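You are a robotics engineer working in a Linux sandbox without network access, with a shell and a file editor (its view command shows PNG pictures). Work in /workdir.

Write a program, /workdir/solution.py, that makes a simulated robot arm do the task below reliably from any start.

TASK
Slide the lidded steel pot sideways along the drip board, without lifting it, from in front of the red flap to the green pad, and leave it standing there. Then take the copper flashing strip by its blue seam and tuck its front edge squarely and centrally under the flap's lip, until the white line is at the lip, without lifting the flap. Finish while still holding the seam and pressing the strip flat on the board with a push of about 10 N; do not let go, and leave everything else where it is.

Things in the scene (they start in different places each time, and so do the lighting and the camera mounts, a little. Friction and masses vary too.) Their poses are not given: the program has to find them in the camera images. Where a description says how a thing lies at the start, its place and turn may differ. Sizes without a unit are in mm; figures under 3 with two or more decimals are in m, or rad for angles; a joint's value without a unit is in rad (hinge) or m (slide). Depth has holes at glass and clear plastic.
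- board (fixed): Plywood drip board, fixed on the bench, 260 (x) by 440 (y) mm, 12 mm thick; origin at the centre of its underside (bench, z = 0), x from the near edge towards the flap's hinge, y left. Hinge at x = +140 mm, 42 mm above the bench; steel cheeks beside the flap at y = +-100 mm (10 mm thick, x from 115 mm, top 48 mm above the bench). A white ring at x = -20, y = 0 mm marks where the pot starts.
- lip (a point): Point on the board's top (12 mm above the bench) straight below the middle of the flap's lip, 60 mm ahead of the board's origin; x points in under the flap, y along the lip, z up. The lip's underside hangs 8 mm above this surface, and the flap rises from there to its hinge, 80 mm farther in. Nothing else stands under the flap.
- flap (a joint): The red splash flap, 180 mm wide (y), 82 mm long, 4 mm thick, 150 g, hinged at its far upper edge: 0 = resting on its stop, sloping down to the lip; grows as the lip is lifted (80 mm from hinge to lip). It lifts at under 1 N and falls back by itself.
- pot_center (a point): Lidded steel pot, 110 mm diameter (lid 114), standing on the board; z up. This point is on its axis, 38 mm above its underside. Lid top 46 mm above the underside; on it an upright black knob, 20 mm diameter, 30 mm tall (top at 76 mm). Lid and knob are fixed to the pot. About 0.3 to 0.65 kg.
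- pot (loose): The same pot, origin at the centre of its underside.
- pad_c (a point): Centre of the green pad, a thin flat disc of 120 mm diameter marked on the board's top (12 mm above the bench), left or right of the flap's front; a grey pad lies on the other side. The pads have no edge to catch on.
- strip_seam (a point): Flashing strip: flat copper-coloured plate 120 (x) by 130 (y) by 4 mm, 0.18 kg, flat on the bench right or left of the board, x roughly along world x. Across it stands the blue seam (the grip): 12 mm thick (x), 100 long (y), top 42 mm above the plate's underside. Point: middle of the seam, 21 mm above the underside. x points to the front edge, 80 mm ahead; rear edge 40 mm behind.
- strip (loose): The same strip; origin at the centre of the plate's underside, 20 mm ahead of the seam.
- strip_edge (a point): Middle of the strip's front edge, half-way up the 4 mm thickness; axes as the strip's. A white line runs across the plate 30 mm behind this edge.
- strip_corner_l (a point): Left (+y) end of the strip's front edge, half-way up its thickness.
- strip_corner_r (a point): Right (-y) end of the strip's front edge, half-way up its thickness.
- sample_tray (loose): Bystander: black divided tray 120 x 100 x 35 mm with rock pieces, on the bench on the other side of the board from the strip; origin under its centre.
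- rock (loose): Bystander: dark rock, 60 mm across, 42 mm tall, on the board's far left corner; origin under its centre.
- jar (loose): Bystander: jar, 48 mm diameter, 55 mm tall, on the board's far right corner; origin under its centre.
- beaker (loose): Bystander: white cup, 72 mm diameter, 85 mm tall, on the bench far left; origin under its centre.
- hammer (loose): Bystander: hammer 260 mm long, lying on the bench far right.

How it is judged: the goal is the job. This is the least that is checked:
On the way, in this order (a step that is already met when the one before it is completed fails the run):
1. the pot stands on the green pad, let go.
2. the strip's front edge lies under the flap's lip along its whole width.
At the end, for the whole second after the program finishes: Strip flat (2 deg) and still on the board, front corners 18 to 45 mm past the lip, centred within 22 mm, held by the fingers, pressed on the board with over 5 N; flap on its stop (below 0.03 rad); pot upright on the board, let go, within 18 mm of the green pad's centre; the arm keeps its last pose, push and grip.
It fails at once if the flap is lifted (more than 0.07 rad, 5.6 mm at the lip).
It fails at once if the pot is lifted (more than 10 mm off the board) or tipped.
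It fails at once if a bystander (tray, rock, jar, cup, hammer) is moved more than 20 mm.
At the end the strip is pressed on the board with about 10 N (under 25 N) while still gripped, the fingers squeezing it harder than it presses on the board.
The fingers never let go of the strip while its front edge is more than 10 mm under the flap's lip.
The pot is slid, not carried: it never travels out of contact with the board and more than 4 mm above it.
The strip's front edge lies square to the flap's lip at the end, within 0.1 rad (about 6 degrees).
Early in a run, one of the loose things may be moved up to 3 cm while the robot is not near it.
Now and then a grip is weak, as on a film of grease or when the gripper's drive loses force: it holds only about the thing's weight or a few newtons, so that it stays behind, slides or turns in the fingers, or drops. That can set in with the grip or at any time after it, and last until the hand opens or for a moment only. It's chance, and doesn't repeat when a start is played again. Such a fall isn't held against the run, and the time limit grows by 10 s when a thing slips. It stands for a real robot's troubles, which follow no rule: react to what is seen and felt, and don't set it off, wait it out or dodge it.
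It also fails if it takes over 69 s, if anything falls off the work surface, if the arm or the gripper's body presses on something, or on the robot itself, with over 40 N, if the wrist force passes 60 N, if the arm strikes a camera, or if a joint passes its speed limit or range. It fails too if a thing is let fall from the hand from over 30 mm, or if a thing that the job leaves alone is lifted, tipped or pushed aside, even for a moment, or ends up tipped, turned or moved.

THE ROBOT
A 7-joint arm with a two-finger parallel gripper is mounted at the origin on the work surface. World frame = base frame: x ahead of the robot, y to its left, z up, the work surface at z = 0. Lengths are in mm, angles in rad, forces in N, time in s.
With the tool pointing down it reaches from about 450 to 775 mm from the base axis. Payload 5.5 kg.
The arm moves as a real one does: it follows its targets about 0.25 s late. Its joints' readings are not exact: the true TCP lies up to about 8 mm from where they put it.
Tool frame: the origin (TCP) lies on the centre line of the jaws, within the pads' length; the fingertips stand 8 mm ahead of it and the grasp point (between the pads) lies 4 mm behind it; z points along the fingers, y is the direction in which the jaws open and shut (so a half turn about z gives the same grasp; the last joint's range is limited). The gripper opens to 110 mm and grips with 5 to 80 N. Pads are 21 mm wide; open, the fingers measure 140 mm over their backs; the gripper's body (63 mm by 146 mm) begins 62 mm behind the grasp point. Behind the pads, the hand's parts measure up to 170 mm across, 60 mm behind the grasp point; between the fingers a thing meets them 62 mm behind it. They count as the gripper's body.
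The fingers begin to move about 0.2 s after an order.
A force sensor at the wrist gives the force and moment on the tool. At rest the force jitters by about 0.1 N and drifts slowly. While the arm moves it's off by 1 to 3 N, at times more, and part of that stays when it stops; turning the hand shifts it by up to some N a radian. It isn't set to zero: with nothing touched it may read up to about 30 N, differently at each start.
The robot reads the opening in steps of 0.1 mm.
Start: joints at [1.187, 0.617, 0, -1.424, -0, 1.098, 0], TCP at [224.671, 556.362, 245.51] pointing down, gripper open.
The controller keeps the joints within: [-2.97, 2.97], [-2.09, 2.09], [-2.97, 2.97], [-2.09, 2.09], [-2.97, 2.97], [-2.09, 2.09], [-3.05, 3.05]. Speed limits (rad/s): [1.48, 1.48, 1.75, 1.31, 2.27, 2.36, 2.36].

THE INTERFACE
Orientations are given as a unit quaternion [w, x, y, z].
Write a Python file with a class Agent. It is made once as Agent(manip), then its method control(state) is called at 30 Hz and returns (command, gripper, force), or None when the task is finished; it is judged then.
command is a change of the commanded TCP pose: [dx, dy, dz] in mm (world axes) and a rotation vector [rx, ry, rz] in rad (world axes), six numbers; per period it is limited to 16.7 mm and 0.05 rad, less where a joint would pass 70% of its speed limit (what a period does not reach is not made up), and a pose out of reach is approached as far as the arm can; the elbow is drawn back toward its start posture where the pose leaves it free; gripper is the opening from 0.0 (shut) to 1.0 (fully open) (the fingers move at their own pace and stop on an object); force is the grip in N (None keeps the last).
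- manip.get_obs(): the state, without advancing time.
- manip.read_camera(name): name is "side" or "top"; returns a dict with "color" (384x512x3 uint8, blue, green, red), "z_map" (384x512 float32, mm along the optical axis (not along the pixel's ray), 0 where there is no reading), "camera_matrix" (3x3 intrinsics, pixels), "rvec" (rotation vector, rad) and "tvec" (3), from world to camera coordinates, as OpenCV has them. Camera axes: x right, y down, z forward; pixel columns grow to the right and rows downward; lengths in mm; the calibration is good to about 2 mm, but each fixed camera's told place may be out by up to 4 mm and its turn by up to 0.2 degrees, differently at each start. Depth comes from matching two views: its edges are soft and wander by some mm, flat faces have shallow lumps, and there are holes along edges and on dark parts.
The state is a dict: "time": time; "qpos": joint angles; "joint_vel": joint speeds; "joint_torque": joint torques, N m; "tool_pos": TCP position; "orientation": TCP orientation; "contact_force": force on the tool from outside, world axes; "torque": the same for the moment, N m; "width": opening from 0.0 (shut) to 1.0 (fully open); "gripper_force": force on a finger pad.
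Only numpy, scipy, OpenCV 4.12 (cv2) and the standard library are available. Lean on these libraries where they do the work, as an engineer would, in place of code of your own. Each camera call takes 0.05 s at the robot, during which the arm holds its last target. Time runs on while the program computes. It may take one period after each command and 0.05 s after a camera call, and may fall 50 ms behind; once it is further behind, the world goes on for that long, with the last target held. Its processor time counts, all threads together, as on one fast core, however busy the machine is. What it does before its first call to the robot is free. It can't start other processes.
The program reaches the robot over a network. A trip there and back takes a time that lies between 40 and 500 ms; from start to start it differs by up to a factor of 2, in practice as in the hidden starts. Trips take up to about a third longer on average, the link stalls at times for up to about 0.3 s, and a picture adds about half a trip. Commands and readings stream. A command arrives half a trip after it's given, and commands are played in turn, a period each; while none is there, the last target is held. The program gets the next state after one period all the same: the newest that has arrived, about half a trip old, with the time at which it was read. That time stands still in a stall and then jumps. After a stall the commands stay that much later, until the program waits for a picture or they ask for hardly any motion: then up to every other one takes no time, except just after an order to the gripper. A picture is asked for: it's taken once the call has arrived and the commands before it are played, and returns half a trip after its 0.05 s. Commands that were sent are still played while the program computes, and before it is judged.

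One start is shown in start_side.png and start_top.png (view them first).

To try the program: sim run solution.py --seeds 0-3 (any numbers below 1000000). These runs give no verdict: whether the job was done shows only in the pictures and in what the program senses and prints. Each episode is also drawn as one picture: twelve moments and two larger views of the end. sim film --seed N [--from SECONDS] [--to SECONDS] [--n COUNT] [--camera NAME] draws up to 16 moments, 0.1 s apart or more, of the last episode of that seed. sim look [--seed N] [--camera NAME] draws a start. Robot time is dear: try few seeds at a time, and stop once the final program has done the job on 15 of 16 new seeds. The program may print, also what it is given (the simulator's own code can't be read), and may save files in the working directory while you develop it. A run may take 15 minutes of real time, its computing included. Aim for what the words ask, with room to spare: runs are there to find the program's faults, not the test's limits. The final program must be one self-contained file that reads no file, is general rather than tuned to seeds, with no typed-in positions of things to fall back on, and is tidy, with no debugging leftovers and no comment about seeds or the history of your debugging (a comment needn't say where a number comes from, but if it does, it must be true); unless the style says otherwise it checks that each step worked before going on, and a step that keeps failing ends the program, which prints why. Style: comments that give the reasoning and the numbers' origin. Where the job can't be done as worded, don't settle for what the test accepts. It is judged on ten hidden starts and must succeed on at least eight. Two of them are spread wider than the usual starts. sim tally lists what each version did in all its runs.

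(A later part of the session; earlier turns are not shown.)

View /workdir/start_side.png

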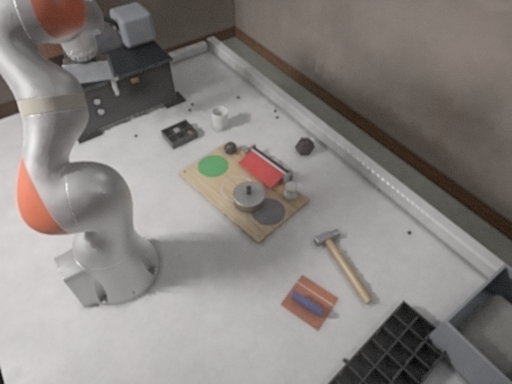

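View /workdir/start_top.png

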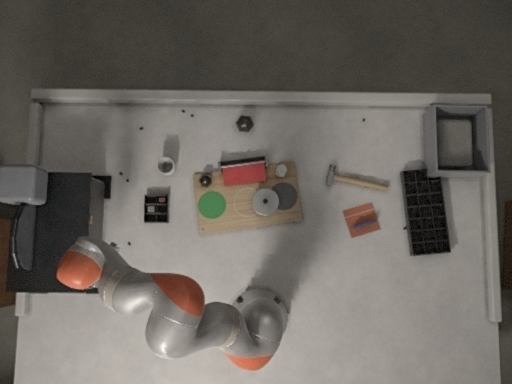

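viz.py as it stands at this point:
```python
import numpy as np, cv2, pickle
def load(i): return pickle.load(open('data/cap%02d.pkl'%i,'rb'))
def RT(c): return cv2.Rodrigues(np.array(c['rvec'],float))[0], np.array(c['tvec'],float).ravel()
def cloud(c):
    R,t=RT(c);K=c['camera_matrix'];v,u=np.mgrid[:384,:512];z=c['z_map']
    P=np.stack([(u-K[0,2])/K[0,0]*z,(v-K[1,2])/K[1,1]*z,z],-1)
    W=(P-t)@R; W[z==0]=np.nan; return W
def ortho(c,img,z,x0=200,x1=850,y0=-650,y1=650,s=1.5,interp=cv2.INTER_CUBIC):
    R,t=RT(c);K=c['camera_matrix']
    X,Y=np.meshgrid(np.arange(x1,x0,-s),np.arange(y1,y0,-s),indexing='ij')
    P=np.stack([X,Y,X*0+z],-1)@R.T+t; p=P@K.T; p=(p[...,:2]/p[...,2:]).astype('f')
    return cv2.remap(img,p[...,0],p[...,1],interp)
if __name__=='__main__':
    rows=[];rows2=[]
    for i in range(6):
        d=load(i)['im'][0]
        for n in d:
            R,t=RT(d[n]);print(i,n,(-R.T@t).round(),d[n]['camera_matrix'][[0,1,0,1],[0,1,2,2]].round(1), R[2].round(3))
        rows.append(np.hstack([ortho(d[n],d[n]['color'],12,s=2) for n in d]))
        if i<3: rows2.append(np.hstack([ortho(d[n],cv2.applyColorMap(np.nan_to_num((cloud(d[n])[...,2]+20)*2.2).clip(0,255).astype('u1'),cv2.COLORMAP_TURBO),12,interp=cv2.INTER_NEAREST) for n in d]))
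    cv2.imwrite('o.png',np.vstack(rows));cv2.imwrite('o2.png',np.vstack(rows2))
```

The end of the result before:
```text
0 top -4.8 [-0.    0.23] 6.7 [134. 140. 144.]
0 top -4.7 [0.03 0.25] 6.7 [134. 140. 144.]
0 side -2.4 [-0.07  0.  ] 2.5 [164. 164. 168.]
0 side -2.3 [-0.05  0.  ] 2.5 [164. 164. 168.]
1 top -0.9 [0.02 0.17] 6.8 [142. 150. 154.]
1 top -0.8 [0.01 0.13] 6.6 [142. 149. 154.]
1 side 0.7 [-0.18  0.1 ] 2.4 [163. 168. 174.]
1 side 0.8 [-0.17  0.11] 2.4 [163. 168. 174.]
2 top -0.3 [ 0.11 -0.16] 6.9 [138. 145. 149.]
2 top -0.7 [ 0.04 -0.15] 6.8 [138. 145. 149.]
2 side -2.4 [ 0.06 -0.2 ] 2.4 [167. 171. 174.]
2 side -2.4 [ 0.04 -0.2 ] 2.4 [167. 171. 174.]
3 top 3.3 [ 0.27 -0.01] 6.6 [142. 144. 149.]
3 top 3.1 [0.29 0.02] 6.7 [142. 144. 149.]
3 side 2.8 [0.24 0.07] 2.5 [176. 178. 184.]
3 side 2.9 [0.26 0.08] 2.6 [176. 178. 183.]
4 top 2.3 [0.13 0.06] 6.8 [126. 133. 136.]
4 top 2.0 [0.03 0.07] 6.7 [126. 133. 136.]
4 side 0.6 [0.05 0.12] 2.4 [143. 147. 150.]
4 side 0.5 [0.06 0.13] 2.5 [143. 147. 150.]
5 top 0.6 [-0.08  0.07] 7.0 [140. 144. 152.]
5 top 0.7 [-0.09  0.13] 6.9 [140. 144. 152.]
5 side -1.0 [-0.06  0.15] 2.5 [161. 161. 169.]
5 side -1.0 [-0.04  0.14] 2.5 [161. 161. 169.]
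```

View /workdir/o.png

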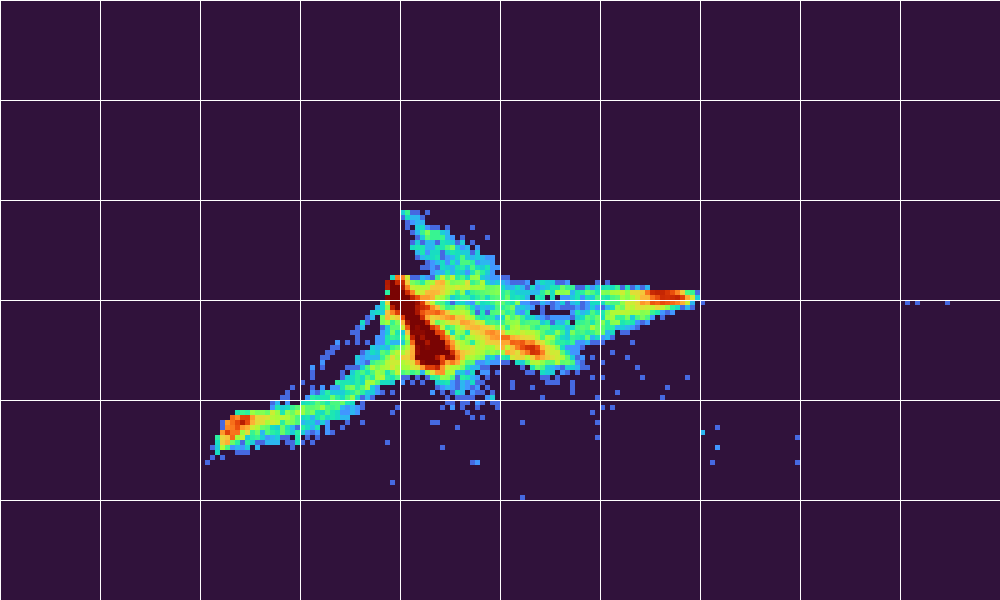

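```bash
cd /workdir; cat > percep.py <<'E'
import cv2
import numpy as np
from scipy.spatial.transform import Rotation

# ---------------------------------------------------------------------------
# Sizes from the task's description (mm).
# ---------------------------------------------------------------------------
BOARD_HALF = (130.0, 220.0)
BOARD_TOP = 12.0
LIP_X, LIP_Z = 60.0, 20.0            # board frame; the lip's underside
HINGE_X, HINGE_Z = 140.0, 42.0
FLAP_HALF = 90.0
PAD_RADIUS = 60.0
LID_RADIUS = 57.0
LID_TOP = BOARD_TOP + 46.0
KNOB_TOP = BOARD_TOP + 76.0
KNOB_WIDTH = 20.0
PLATE_HALF = (60.0, 65.0)
PLATE_THICK = 4.0
SEAM_X = -20.0                       # strip frame
SEAM_TOP = 42.0
SEAM_WIDTH = 12.0
TUCK_DEPTH = 30.0                    # from the front edge to the white line
UP = np.array([0.0, 0.0, 1.0])


def yawed(angle):
    return Rotation.from_rotvec(angle * UP).as_matrix()


class Pose:
    """A rigid frame: world = R @ local + p."""

    def __init__(self, p, R=np.eye(3)):
        self.p, self.R = np.array(p, float), np.array(R, float)

    def __call__(self, local):
        return np.asarray(local, float) @ self.R.T + self.p

    def local(self, world):
        return (np.asarray(world, float) - self.p) @ self.R

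    def moved(self, dx=0.0, dy=0.0, turn=0.0):
        """The frame after a step within its own xy plane."""
        return Pose(self([dx, dy, 0.0]), self.R @ yawed(turn))

    @property
    def yaw(self):
        return np.arctan2(self.R[1, 0], self.R[0, 0])

    @property
    def tilt(self):
        return np.arccos(np.clip(self.R[2, 2], -1.0, 1.0))


# ---------------------------------------------------------------------------
# Seeing.  A pixel covers 3 to 4 mm and depth is lumpy, so depth only gives
# rough places and tells what is hidden; exact places come from fitting the
# known outlines, at their known heights, to colour edges.
# ---------------------------------------------------------------------------
REDNESS = np.array([0.0, -1.0, 1.0])       # weights on blue, green, red
YELLOWNESS = np.array([-1.0, 0.5, 0.5])


def fit_plane(points):
    """A point on, and the upward normal of, the plane most points lie in."""
    for _ in range(4):
        centre = points.mean(0)
        offsets = points - centre
        normal = np.linalg.eigh(offsets.T @ offsets)[1][:, 0]
        miss = offsets @ normal
        points = points[abs(miss) <= 2.2 * miss.std()]
    return centre, normal * np.sign(normal[2])


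def tilt_to(normal):
    """The shortest rotation that takes the vertical to `normal`."""
    return Rotation.align_vectors([normal], [UP])[0].as_matrix()


class Camera:
    """A fixed camera whose told pose is corrected on its first picture."""

    def __init__(self, shot):
        self.K = np.array(shot["camera_matrix"], float)
        to_camera = cv2.Rodrigues(np.array(shot["rvec"], float))[0]
        self.pose = Pose(-to_camera.T @ np.ravel(shot["tvec"]), to_camera.T)
        rows, cols = np.indices(shot["z_map"].shape)
        self.rays = np.dstack([cols, rows, np.ones_like(rows)]) @ np.linalg.inv(self.K).T
        # The told turn may be out by 0.2 degrees, 7 mm at the top camera's
        # distance.  The bench is known to be z = 0, which gives back both
        # tilts and the height; being grey, it also gives the white balance.
        depth = shot["z_map"][::2, ::2]
        points = self.pose(self.rays[::2, ::2] * depth[..., None])
        bench = (depth > 0) & (abs(points[..., 2]) < 25) & (np.hypot(points[..., 0], points[..., 1]) < 850)
        centre, normal = fit_plane(points[bench])
        height = (self.pose.p - centre) @ normal
        self.pose = Pose([*self.pose.p[:2], height], tilt_to(normal).T @ self.pose.R)
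        self.white = np.median(shot["color"][::2, ::2][bench], axis=0).astype(np.float32)


class View:
    """One picture, with its pixels sorted by colour and placed in the world."""

    def __init__(self, camera, shot):
        self.camera = camera
        self.colour = shot["color"].astype(np.float32) / camera.white
        self.depth = cv2.medianBlur(np.asarray(shot["z_map"], np.float32), 3)
        self.points = camera.pose(camera.rays * self.depth[..., None])
        # Shares of the brightness do not change in shadow.  Measured (a, b):
        # bench (0, 0), wood (0.03, 0.06), copper (0.135, 0.05), flap (0.265, 0),
        # pad (-0.16, 0.12), seam (0.02, -0.08); the limits lie between these.
        blue, green, red = cv2.split(cv2.GaussianBlur(self.colour, (3, 3), 0.6))
        total = blue + green + red + 0.05
        a, b = (red - green) / total, (green - blue) / total
        # The height limit keeps the arm's orange shells out.
        usable = (self.depth > 0) & (abs(self.points[..., 2] - 90) < 130) & (total > 0.5)
        self.wood = usable & (a > 0.0) & (a < 0.075) & (b > 0.03)
        self.copper = usable & (a > 0.075) & (a < 0.21) & (b > 0.2 * a)
        self.red = usable & (a > 0.15) & (b < 0.1 * a)
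        self.green = usable & (a < -0.07) & (b > 0.04)
        self.blue = usable & (b < -0.025) & (a < 0.1)

    def sample(self, image, world):
        """The values of `image` where an (n, m, 3) array of points appears."""
        pixels = self.camera.pose.local(world) @ self.camera.K.T
        pixels = (pixels[..., :2] / pixels[..., 2:]).astype(np.float32)
        return cv2.remap(np.asarray(image, np.float32), pixels, None, cv2.INTER_LINEAR)

    def hidden(self, world):
        """Where something stands before the points, beyond the depth's noise."""
        return self.sample(self.depth, world) < 0.986 * self.camera.pose.local(world)[..., 2]

    def on_level(self, mask, z):
        """Where the rays through the masked pixels meet the height z."""
        rays = self.camera.rays[mask] @ self.camera.pose.R.T
        eye = self.camera.pose.p
        return eye + rays * ((z - eye[2]) / rays[:, 2:])


def largest_patch(mask, grow=1):
    """The largest connected part of a mask, bridging gaps of `grow` pixels."""
    joined = cv2.dilate(mask.astype(np.uint8), np.ones((grow, grow), np.uint8))
    _, labels = cv2.connectedComponents(joined)
    sizes = np.bincount(labels[mask], minlength=1)
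    return mask & (labels == sizes.argmax())


def line_outline(start, end, normal):
    """Rows of (point, outward normal), every 4 mm along a straight edge."""
    points = np.linspace(start, end, int(np.linalg.norm(np.subtract(end, start)) / 4))
    return np.hstack([points, np.tile([*normal, 0.0], (len(points), 1))])


def circle_outline(radius, z):
    angles = np.linspace(0, 2 * np.pi, 90, endpoint=False)
    normals = np.c_[np.cos(angles), np.sin(angles), np.zeros_like(angles)]
    return np.hstack([radius * normals + z * UP, normals])


def slab_outline(half, thick, eye):
    """A slab's silhouette: the lower edge of each side that faces the eye,
    the upper edge of the others.  The corners, rounded by blur, are left out."""
    edges = []
    for normal in np.array([(1, 0), (-1, 0), (0, 1), (0, -1)], float):
        middle, along = normal * half, abs(normal[::-1]) * np.subtract(half, 8)
        z = 0.0 if (eye[:2] - middle) @ normal > 0 else thick
        edges.append(line_outline([*(middle - along), z], [*(middle + along), z], normal))
    return np.vstack(edges)


def measure_edges(view, pose, outline, reach, channel, inside):
    """How far outward of each outline point the picture's edge lies, and
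    whether it was seen.  `channel` falls across the edge (None: any change of
    colour counts); the mask `inside`, if any, must hold just within it."""
    steps = np.arange(-reach - 4.0, reach + 4.5)
    world = pose(outline[:, None, :3] + steps[:, None] * outline[:, None, 3:])
    profile = view.sample(view.colour, world)
    fall = profile[:, :-4] - profile[:, 4:]
    fall = np.linalg.norm(fall, axis=2) if channel is None else fall @ channel
    rows, peak = np.arange(len(fall)), fall[:, 2:-2].argmax(1) + 2
    strength = fall[rows, peak]
    # The centroid of the peak's upper half places the edge within a pixel.
    weight = np.maximum(fall - 0.5 * strength[:, None], 0)
    weight *= abs(np.arange(fall.shape[1]) - peak[:, None]) <= 5
    offset = weight @ steps[2:-2] / (weight.sum(1) + 1e-9)
    around = pose(outline[:, None, :3] + (offset[:, None] + [-6, 0, 6])[..., None] * outline[:, None, 3:])
    seen = (strength > 0.03) & ~view.hidden(around).any(1)
    if inside is not None:
        seen &= view.sample(inside, around)[:, 0] > 0.4
    return offset, seen


def fit_outline(view, pose, parts, reaches=(10, 6, 4), turns=True):
    """Move `pose` in its plane until the parts, each (outline, channel, inside),
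    lie on the picture's edges.  Returns it and the length (in outline points)
    of edge that supports it in the direction where there is least."""
    outline = np.vstack([part[0] for part in parts])
    x, y, _, nx, ny, _ = outline.T
    # The turn is counted in mm at a 100 mm arm, to weigh like the shifts.
    slopes = np.c_[nx, ny, turns * (x * ny - y * nx) / 100]
    for reach in reaches:
        found = [measure_edges(view, pose, part[0], reach, *part[1:]) for part in parts]
        offset, seen = (np.concatenate(column) for column in zip(*found))
        step = np.zeros(3)
        for spread in (reach, 3.0, 2.0, 1.5, 1.5):
            weight = seen / (1 + ((offset - slopes @ step) / spread) ** 2) ** 2
            normal_matrix = slopes.T @ (slopes * weight[:, None])
            step = np.linalg.solve(normal_matrix + 0.02 * np.eye(3), slopes.T @ (weight * offset))
        pose = pose.moved(step[0], step[1], step[2] / 100)
    return pose, np.linalg.eigvalsh(normal_matrix[:2, :2])[0]


def plane_grid(frame, half, cell):
    """World points of a square grid in a frame's xy plane (rows: y, columns: x)."""
    x, y = np.meshgrid(*2 * [np.arange(-half, half + 0.1, cell)])
    return frame(np.dstack([x, y, np.zeros_like(x)]))


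def find_board(view, guess=None):
    """The board's frame, from its own outline and the red flap's."""
    if guess is None:
        flap = view.on_level(largest_patch(view.red), (LIP_Z + HINGE_Z) / 2)
        if len(flap) < 200:
            return None
        corners = cv2.boxPoints(cv2.minAreaRect(flap[:, :2].astype(np.float32)))
        centre = corners.mean(0)
        inward = min(corners[1] - corners[0], corners[2] - corners[1], key=np.linalg.norm)
        inward = inward * np.sign(inward @ centre)      # the lip faces the robot
        guess = Pose([*centre, 0.0], yawed(np.arctan2(inward[1], inward[0]))).moved(-(LIP_X + HINGE_X) / 2 + 3)
    eye = guess.local(view.camera.pose.p)
    flap = [line_outline([LIP_X, -80, LIP_Z + 1], [LIP_X, 80, LIP_Z + 1], (-1, 0))]
    for side in (-1, 1):
        # The sloping sides, up to where the cheeks begin to hide them.
        ends = np.array([LIP_X + 8, LIP_X + 48])
        z = np.interp(ends, [LIP_X, HINGE_X], [LIP_Z + 2, HINGE_Z]) + (-2 if side * eye[1] > FLAP_HALF else 2)
        flap.append(line_outline([ends[0], side * FLAP_HALF, z[0]], [ends[1], side * FLAP_HALF, z[1]], (0, side)))
    parts = [(slab_outline(BOARD_HALF, BOARD_TOP, eye), YELLOWNESS, view.wood), (np.vstack(flap), REDNESS, view.red)]
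    board, support = fit_outline(view, guess, parts, (16, 10, 6, 4))
    return board if support > 15 else None


def find_pad(view):
    """The green pad's centre; the pot may cover part of it."""
    patch = view.on_level(largest_patch(view.green), BOARD_TOP)
    if len(patch) < 100:
        return None
    centre = cv2.minEnclosingCircle(patch[:, :2].astype(np.float32))[0]
    pad, support = fit_outline(view, Pose([*centre, BOARD_TOP]),
                               [(circle_outline(PAD_RADIUS, 0.0), -REDNESS, view.green)], turns=False)
    return pad.p if support > 6 else None


def find_pot(view, board):
    """The centre of the pot's underside, from its lid: the one wide disc at
    that height on the board."""
    cell = 3.0
    grid = plane_grid(Pose(board(LID_TOP * UP), board.R), 300, cell)
    height = view.sample(view.points[..., 2], grid)
    votes = np.where(height > KNOB_TOP, 0.0, np.where(height > LID_TOP - 14, 1.0, -1.0))
    votes[view.sample(view.wood | view.red | view.green, grid) > 0.5] = -1.0
    radius = np.linalg.norm(plane_grid(Pose([0, 0, 0]), 72, cell), axis=2)
    disc = np.where(radius < LID_RADIUS, 1.0, np.where(radius < 72, -0.5, 0.0))
    score = cv2.filter2D(votes, -1, disc / (disc > 0).sum())
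    score[(abs(board.local(grid)[..., :2]) > BOARD_HALF).any(2)] = 0
    best = np.unravel_index(score.argmax(), score.shape)
    if score[best] < 0.35:
        return None
    pot, support = fit_outline(view, Pose([*grid[best][:2], BOARD_TOP]),
                               [(circle_outline(LID_RADIUS, LID_TOP - BOARD_TOP - 1), None, None)],
                               (7, 5, 4), turns=False)
    return pot.p if support > 6 else None


def strip_plane(view):
    """A frame in the underside of whatever copper is seen, from depth alone."""
    patch = largest_patch(view.copper, grow=7)
    core = cv2.erode(patch.astype(np.uint8), np.ones((3, 3), np.uint8)) > 0
    if core.sum() < 60:
        return None
    centre, normal = fit_plane(view.points[core])
    return Pose(centre - PLATE_THICK * normal, tilt_to(normal))


def find_strip(view, near, sweep):
    """The strip's frame, given one in its underside's plane that is within
    about 70 mm and `sweep` rad of it."""
    cell = 3.0
    grid = plane_grid(Pose(near(PLATE_THICK * UP), near.R), 165, cell)
    votes = np.where(view.hidden(grid), 0, 2 * view.sample(view.copper, grid) - 1).astype(np.float32)
    # The plate is nearly square; it is the seam that tells its front.
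    seam_votes = view.sample(view.blue, grid + near.R @ (0.6 * SEAM_TOP * UP))
    stencil = plane_grid(Pose([0, 0, 0]), 93, cell)
    best = (-np.inf, None)
    for turn in np.linspace(-sweep, sweep, 2 * int(sweep / 0.1) + 1):
        x, y, _ = np.moveaxis(stencil @ yawed(turn), 2, 0)
        outside = np.maximum(abs(x) - PLATE_HALF[0], abs(y) - PLATE_HALF[1])
        plate = np.where(outside < 0, 1.0, np.where(outside < 12, -0.5, 0.0)).astype(np.float32)
        seam = 3 * ((abs(x - SEAM_X) < 10) & (abs(y) < 50)).astype(np.float32)
        score = cv2.matchTemplate(votes, plate, cv2.TM_CCORR) + cv2.matchTemplate(seam_votes, seam, cv2.TM_CCORR)
        _, top, _, place = cv2.minMaxLoc(score)
        if top > best[0]:
            best = (top, near.moved(*(np.array(place) - len(score) // 2) * cell, turn))
    outline = slab_outline(PLATE_HALF, PLATE_THICK, best[1].local(view.camera.pose.p))
    strip, support = fit_outline(view, best[1], [(outline, REDNESS, view.copper)])
    return strip if support > 5 else None
E
cat > tp.py <<'E'
from viz import load, ortho
from percep import *
import time,sys
np.set_printoptions(precision=1,suppress=True,linewidth=200)
def draw(img,v,pts,col,S):
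    px=v.camera.pose.local(pts)@v.camera.K.T; px=px[:,:2]/px[:,2:]
    for p in px: cv2.circle(img,tuple(((p+.5)*S).astype(int)),1,col,-1)
if __name__=='__main__':
  ims=[]
  for i in range(6):
    D=load(i)['im']; row=[]
    for n in ('top','side'):
        cam=Camera(D[0][n])
        for d in D[:2]:
            t=time.process_time()
            v=View(cam,d[n]); b=find_board(v); pad=find_pad(v); pot=find_pot(v,b); pl=strip_plane(v)
            s=find_strip(v,Pose([*pl.p[:2],0]),1.2)
            print(i,n.ljust(4),b.p[:2],'%.2f'%np.degrees(b.yaw),'pad',b.local(pad)[:2],'pot',b.local(pot)[:2],'strip',b.local(s.p)[:2],'%.1f'%np.degrees(s.yaw),'z %.1f tilt %.1f'%(pl.p[2],np.degrees(pl.tilt)),'%.2fs'%(time.process_time()-t))
        S=4;img=cv2.resize(d[n]['color'],None,fx=S,fy=S,interpolation=cv2.INTER_CUBIC)
        draw(img,v,b(slab_outline(BOARD_HALF,12,b.local(cam.pose.p))[:,:3]),(255,0,0),S)
        draw(img,v,s(slab_outline(PLATE_HALF,4,s.local(cam.pose.p))[:,:3]),(255,0,0),S)
        draw(img,v,pad+circle_outline(60,0)[:,:3],(0,0,255),S);draw(img,v,pot+circle_outline(57,45)[:,:3],(0,0,255),S)
        row.append(img[560:1060,500:1600] if n=='top' else img[560:1260,500:1400][::1])
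    ims.append(np.hstack([np.vstack([row[0],np.zeros((200,1100,3),'u1')]),row[1]]))
  cv2.imwrite('o.png',np.vstack([ims[0],ims[3],ims[4]]))
E
OMP_NUM_THREADS=1 python3 tp.py
```

View /workdir/o.png

```text
0 top  [468.3 106.1] 10.29 pad [-21.  154.4] pot [-18.7  -5.2] strip [-38.9 333.3] 5.7 z -0.2 tilt 2.7 0.07s
0 top  [468.8 107.3] 10.03 pad [-24.2 152.6] pot [-19.9  -6.3] strip [-40.6 332.2] 5.8 z -2.6 tilt 3.8 0.07s
0 side [479.4 103.4] 10.05 pad [-25.1 152.4] pot [-25.5  -9.3] strip [-42.8 331.5] 5.4 z -0.7 tilt 1.5 0.07s
0 side [479.1 102.9] 10.25 pad [-26.  154.6] pot [-24.8  -9.2] strip [-41.2 332.7] 5.4 z -0.8 tilt 2.5 0.07s
1 top  [465.   63.2] -11.01 pad [ -16.9 -154.6] pot [-45.9 -22.3] strip [ -26.6 -351.2] -27.2 z -4.4 tilt 3.3 0.07s
1 top  [465.2  63.5] -10.97 pad [ -16.4 -151.8] pot [-46.  -22.6] strip [ -27.  -351.6] -27.0 z -5.1 tilt 2.1 0.07s
1 side [467.6  63.5] -11.20 pad [ -15.1 -153.9] pot [-46.9 -27. ] strip [ -24.4 -351.6] -27.5 z 0.3 tilt 1.0 0.06s
1 side [467.9  63.4] -11.26 pad [ -15.5 -153.7] pot [-47.1 -27.2] strip [ -24.4 -351.6] -26.9 z -0.2 tilt 1.6 0.07s
2 top  [514.2  70.2] 2.13 pad [-28.3 153.7] pot [-49.5 -42.3] strip [-141.7 -489.7] 12.4 z -1.7 tilt 2.1 0.07s
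2 top  [515.   70.2] 1.83 pad [-30.1 154. ] pot [-49.8 -42.8] strip [-140.5 -490.4] 12.3 z -3.0 tilt 2.6 0.06s
2 side [520.   70.6] 1.86 pad [-29.  151.7] pot [-50.2 -45.3] strip [-141.8 -490.6] 11.9 z -0.5 tilt 1.7 0.07s
2 side [520.1  70.9] 1.77 pad [-30.  151.1] pot [-50.5 -45.8] strip [-140.6 -491.1] 12.2 z -0.5 tilt 1.2 0.07s
3 top  [520.9 -86.3] -9.21 pad [-19.5 151.8] pot [-31.2  68.6] strip [ -19.9 -315.6] -8.7 z -5.3 tilt 3.9 0.07s
3 top  [521.  -86.9] -9.14 pad [-21.1 151.5] pot [-30.9  69.3] strip [ -20.3 -315.2] -8.3 z -2.9 tilt 3.1 0.07s
3 side [525.7 -81.7] -9.30 pad [-19.8 148.7] pot [-33.1  65.2] strip [ -18.8 -315.1] -8.1 z -0.1 tilt 0.6 0.06s
3 side [525.8 -81.3] -9.27 pad [nan nan] pot [-33.   64.5] strip [ -19.4 -315.6] -8.6 z -0.4 tilt 0.6 0.06s
Traceback (most recent call last):
  File "/workdir/tp.py", line 22, in <module>
    draw(img,v,pad+circle_outline(60,0)[:,:3],(0,0,255),S);draw(img,v,pot+circle_outline(57,45)[:,:3],(0,0,255),S)
               ~~~^~~~~~~~~~~~~~~~~~~~~~~~~~~
TypeError: unsupported operand type(s) for +: 'NoneType' and 'float'
```

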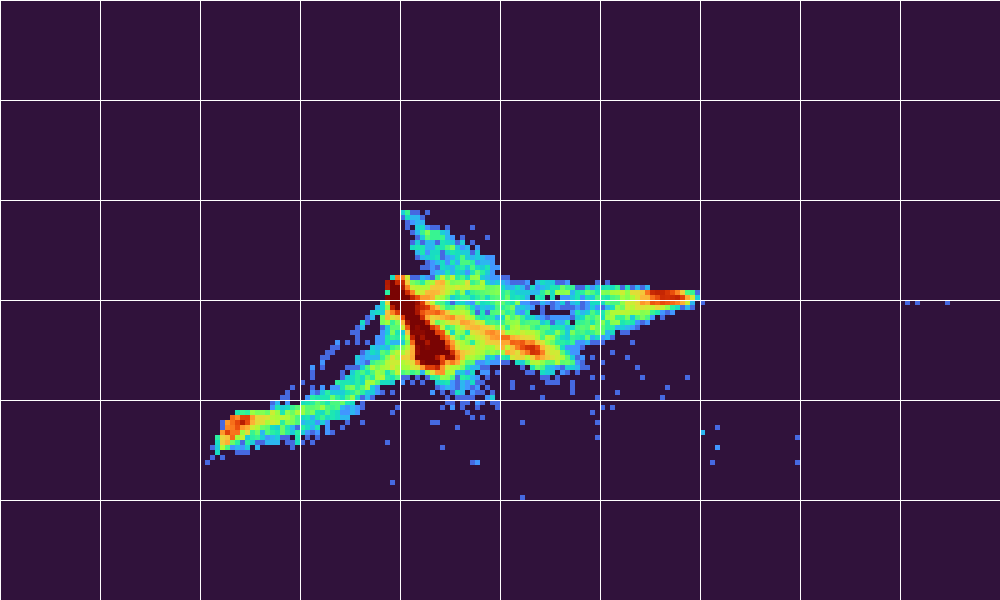

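```bash
cd /workdir; cat > t2.py <<'E'
from tp import *
rows=[]
for i in (0,3,4):
  D=load(i)['im']; row=[]
  for n in ('top','side'):
    cam=Camera(D[0][n]); v=View(cam,D[0][n]); b=find_board(v); pad=find_pad(v); pot=find_pot(v,b)
    for c,o,ch,ins in ((pad,circle_outline(60,0),-REDNESS,v.green),(pot,circle_outline(57,45),None,None)):
        if c is None: c=b([-20,150,12])
        steps=np.arange(-20,20.)
        pr=v.sample(v.colour,Pose(c)(o[:,None,:3]+steps[:,None]*o[:,None,3:]))
        im=cv2.resize((pr*150).clip(0,255).astype('u1'),None,fx=8,fy=5,interpolation=0)
        off,seen=measure_edges(v,Pose(c),o,6,ch,ins)
        for k in range(90): cv2.circle(im,(int((off[k]+20.5)*8),k*5+2),2,(255,0,0) if seen[k] else (0,0,255),-1)
        im[:,164]=0; row.append(im)
  rows.append(np.hstack(row))
cv2.imwrite('o.png',np.vstack(rows))
E
python3 t2.py
```

View /workdir/o.png

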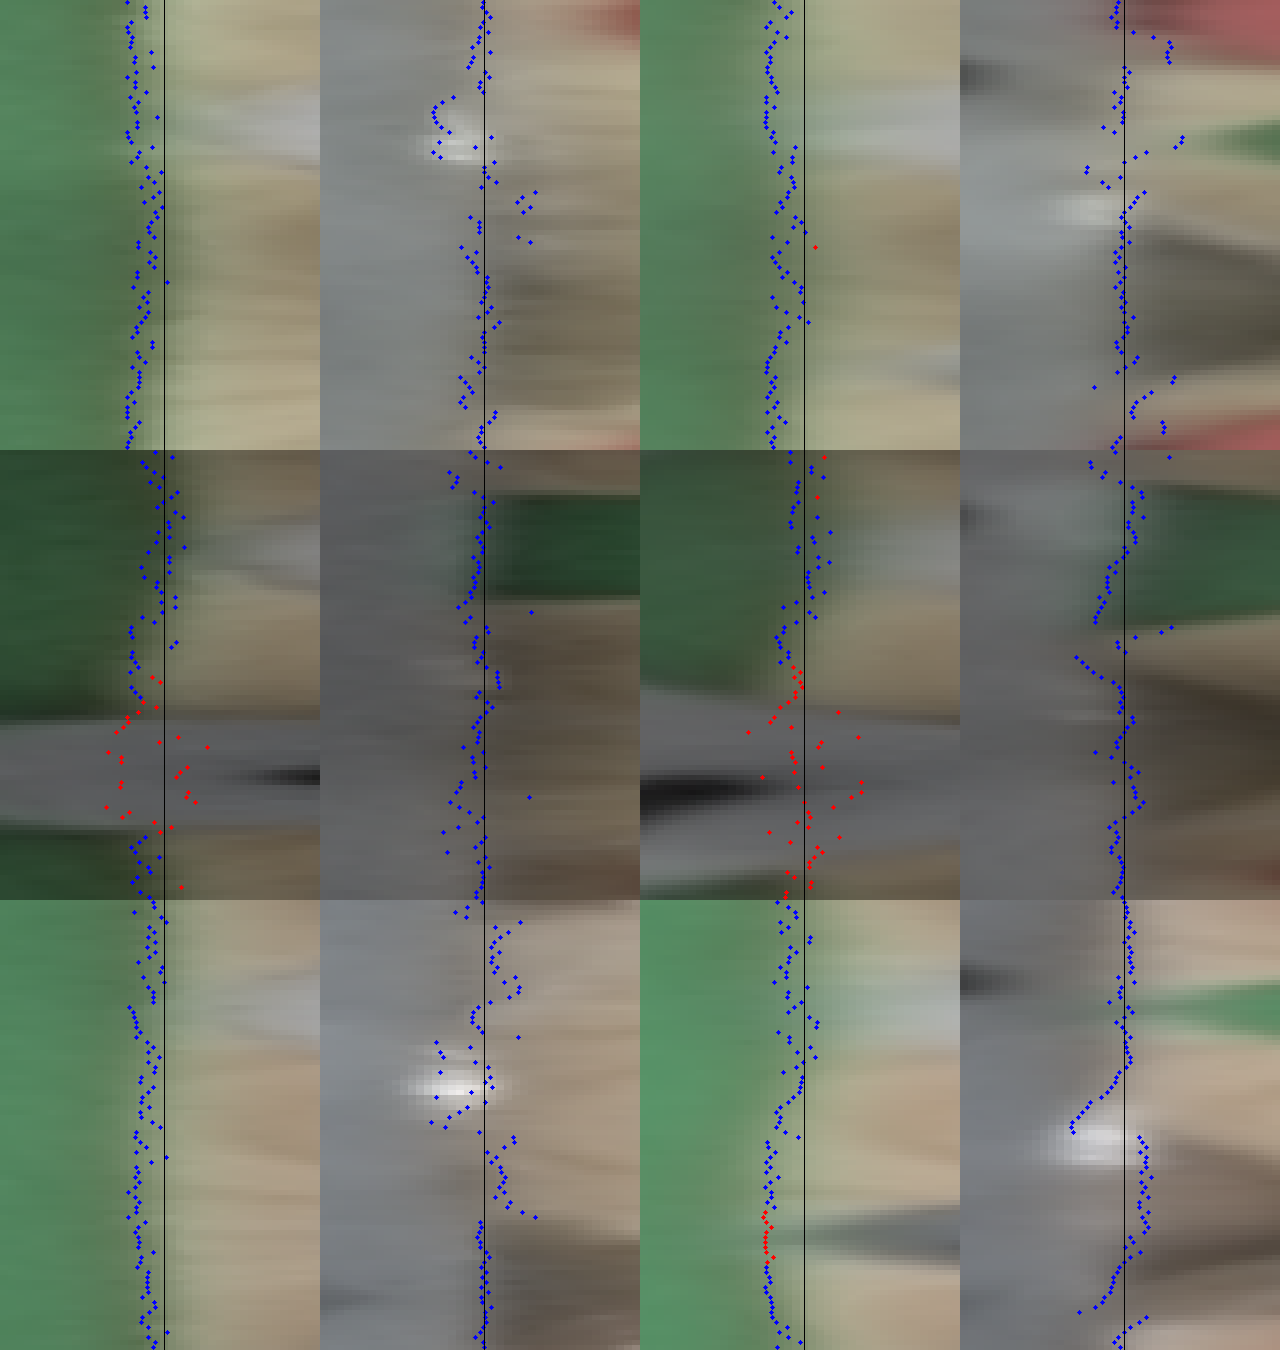

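```bash
cd /workdir; python3 - <<'E'
s=open('percep.py').read()
s=s.replace('''        self.colour = shot["color"].astype(np.float32) / camera.white
''','''        colour = shot["color"].astype(np.float32) / camera.white
        # Blur mixes light, not pixel values: with the gamma undone, an edge
        # stays where it is whichever side is brighter.
        self.light = cv2.pow(colour, 2.2)
''').replace("GaussianBlur(self.colour","GaussianBlur(colour")
s=s.replace('''    profile = view.sample(view.colour, world)
    fall = profile[:, :-4] - profile[:, 4:]
''','''    profile = view.sample(view.light, world)
    fall = (profile[:, :-4] - profile[:, 4:]) / (profile.mean((1, 2), keepdims=True) + 0.02)
''').replace("strength > 0.03","strength > 0.06")
s=s.replace('''    slopes = np.c_[nx, ny, turns * (x * ny - y * nx) / 100]
''','''    # The fourth unknown, held near zero, lets all edges swell or shrink alike.
    slopes = np.c_[nx, ny, turns * (x * ny - y * nx) / 100, np.ones_like(x)]
''').replace("step = np.zeros(3)","step = np.zeros(4)").replace("0.02 * np.eye(3)","np.diag([0.02, 0.02, 0.02, 3.0])")
s=s.replace("LID_TOP - BOARD_TOP - 1)","LID_RIM)").replace("LID_RADIUS = 57.0\n","LID_RADIUS = 57.0\nLID_RIM = 41.0                       # height of the widest part; the two cameras agree on it\n")
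open('percep.py','w').write(s)
E
OMP_NUM_THREADS=1 python3 tp.py
```

View /workdir/o.png

```text
0 top  [470.9 108.1] 10.42 pad [-25.3 152.9] pot [-20.7  -6.6] strip [-36.2 324.1] 5.2 z -0.2 tilt 2.7 0.08s
0 top  [470.5 108.1] 10.39 pad [-23.9 153.1] pot [-20.6  -6.6] strip [-34.9 334.9] 6.0 z -2.6 tilt 3.8 0.07s
0 side [482.  108.8] 10.19 pad [nan nan] pot [-26.4 -10.7] strip [-43.1 334.4] 5.2 z -0.7 tilt 1.5 0.08s
0 side [482.7 109.9] 10.17 pad [nan nan] pot [-26.7 -12.3] strip [-42.5 333.4] 3.6 z -0.8 tilt 2.5 0.07s
Traceback (most recent call last):
  File "/workdir/tp.py", line 22, in <module>
    draw(img,v,pad+circle_outline(60,0)[:,:3],(0,0,255),S);draw(img,v,pot+circle_outline(57,45)[:,:3],(0,0,255),S)
               ~~~^~~~~~~~~~~~~~~~~~~~~~~~~~~
TypeError: unsupported operand type(s) for +: 'NoneType' and 'float'
```

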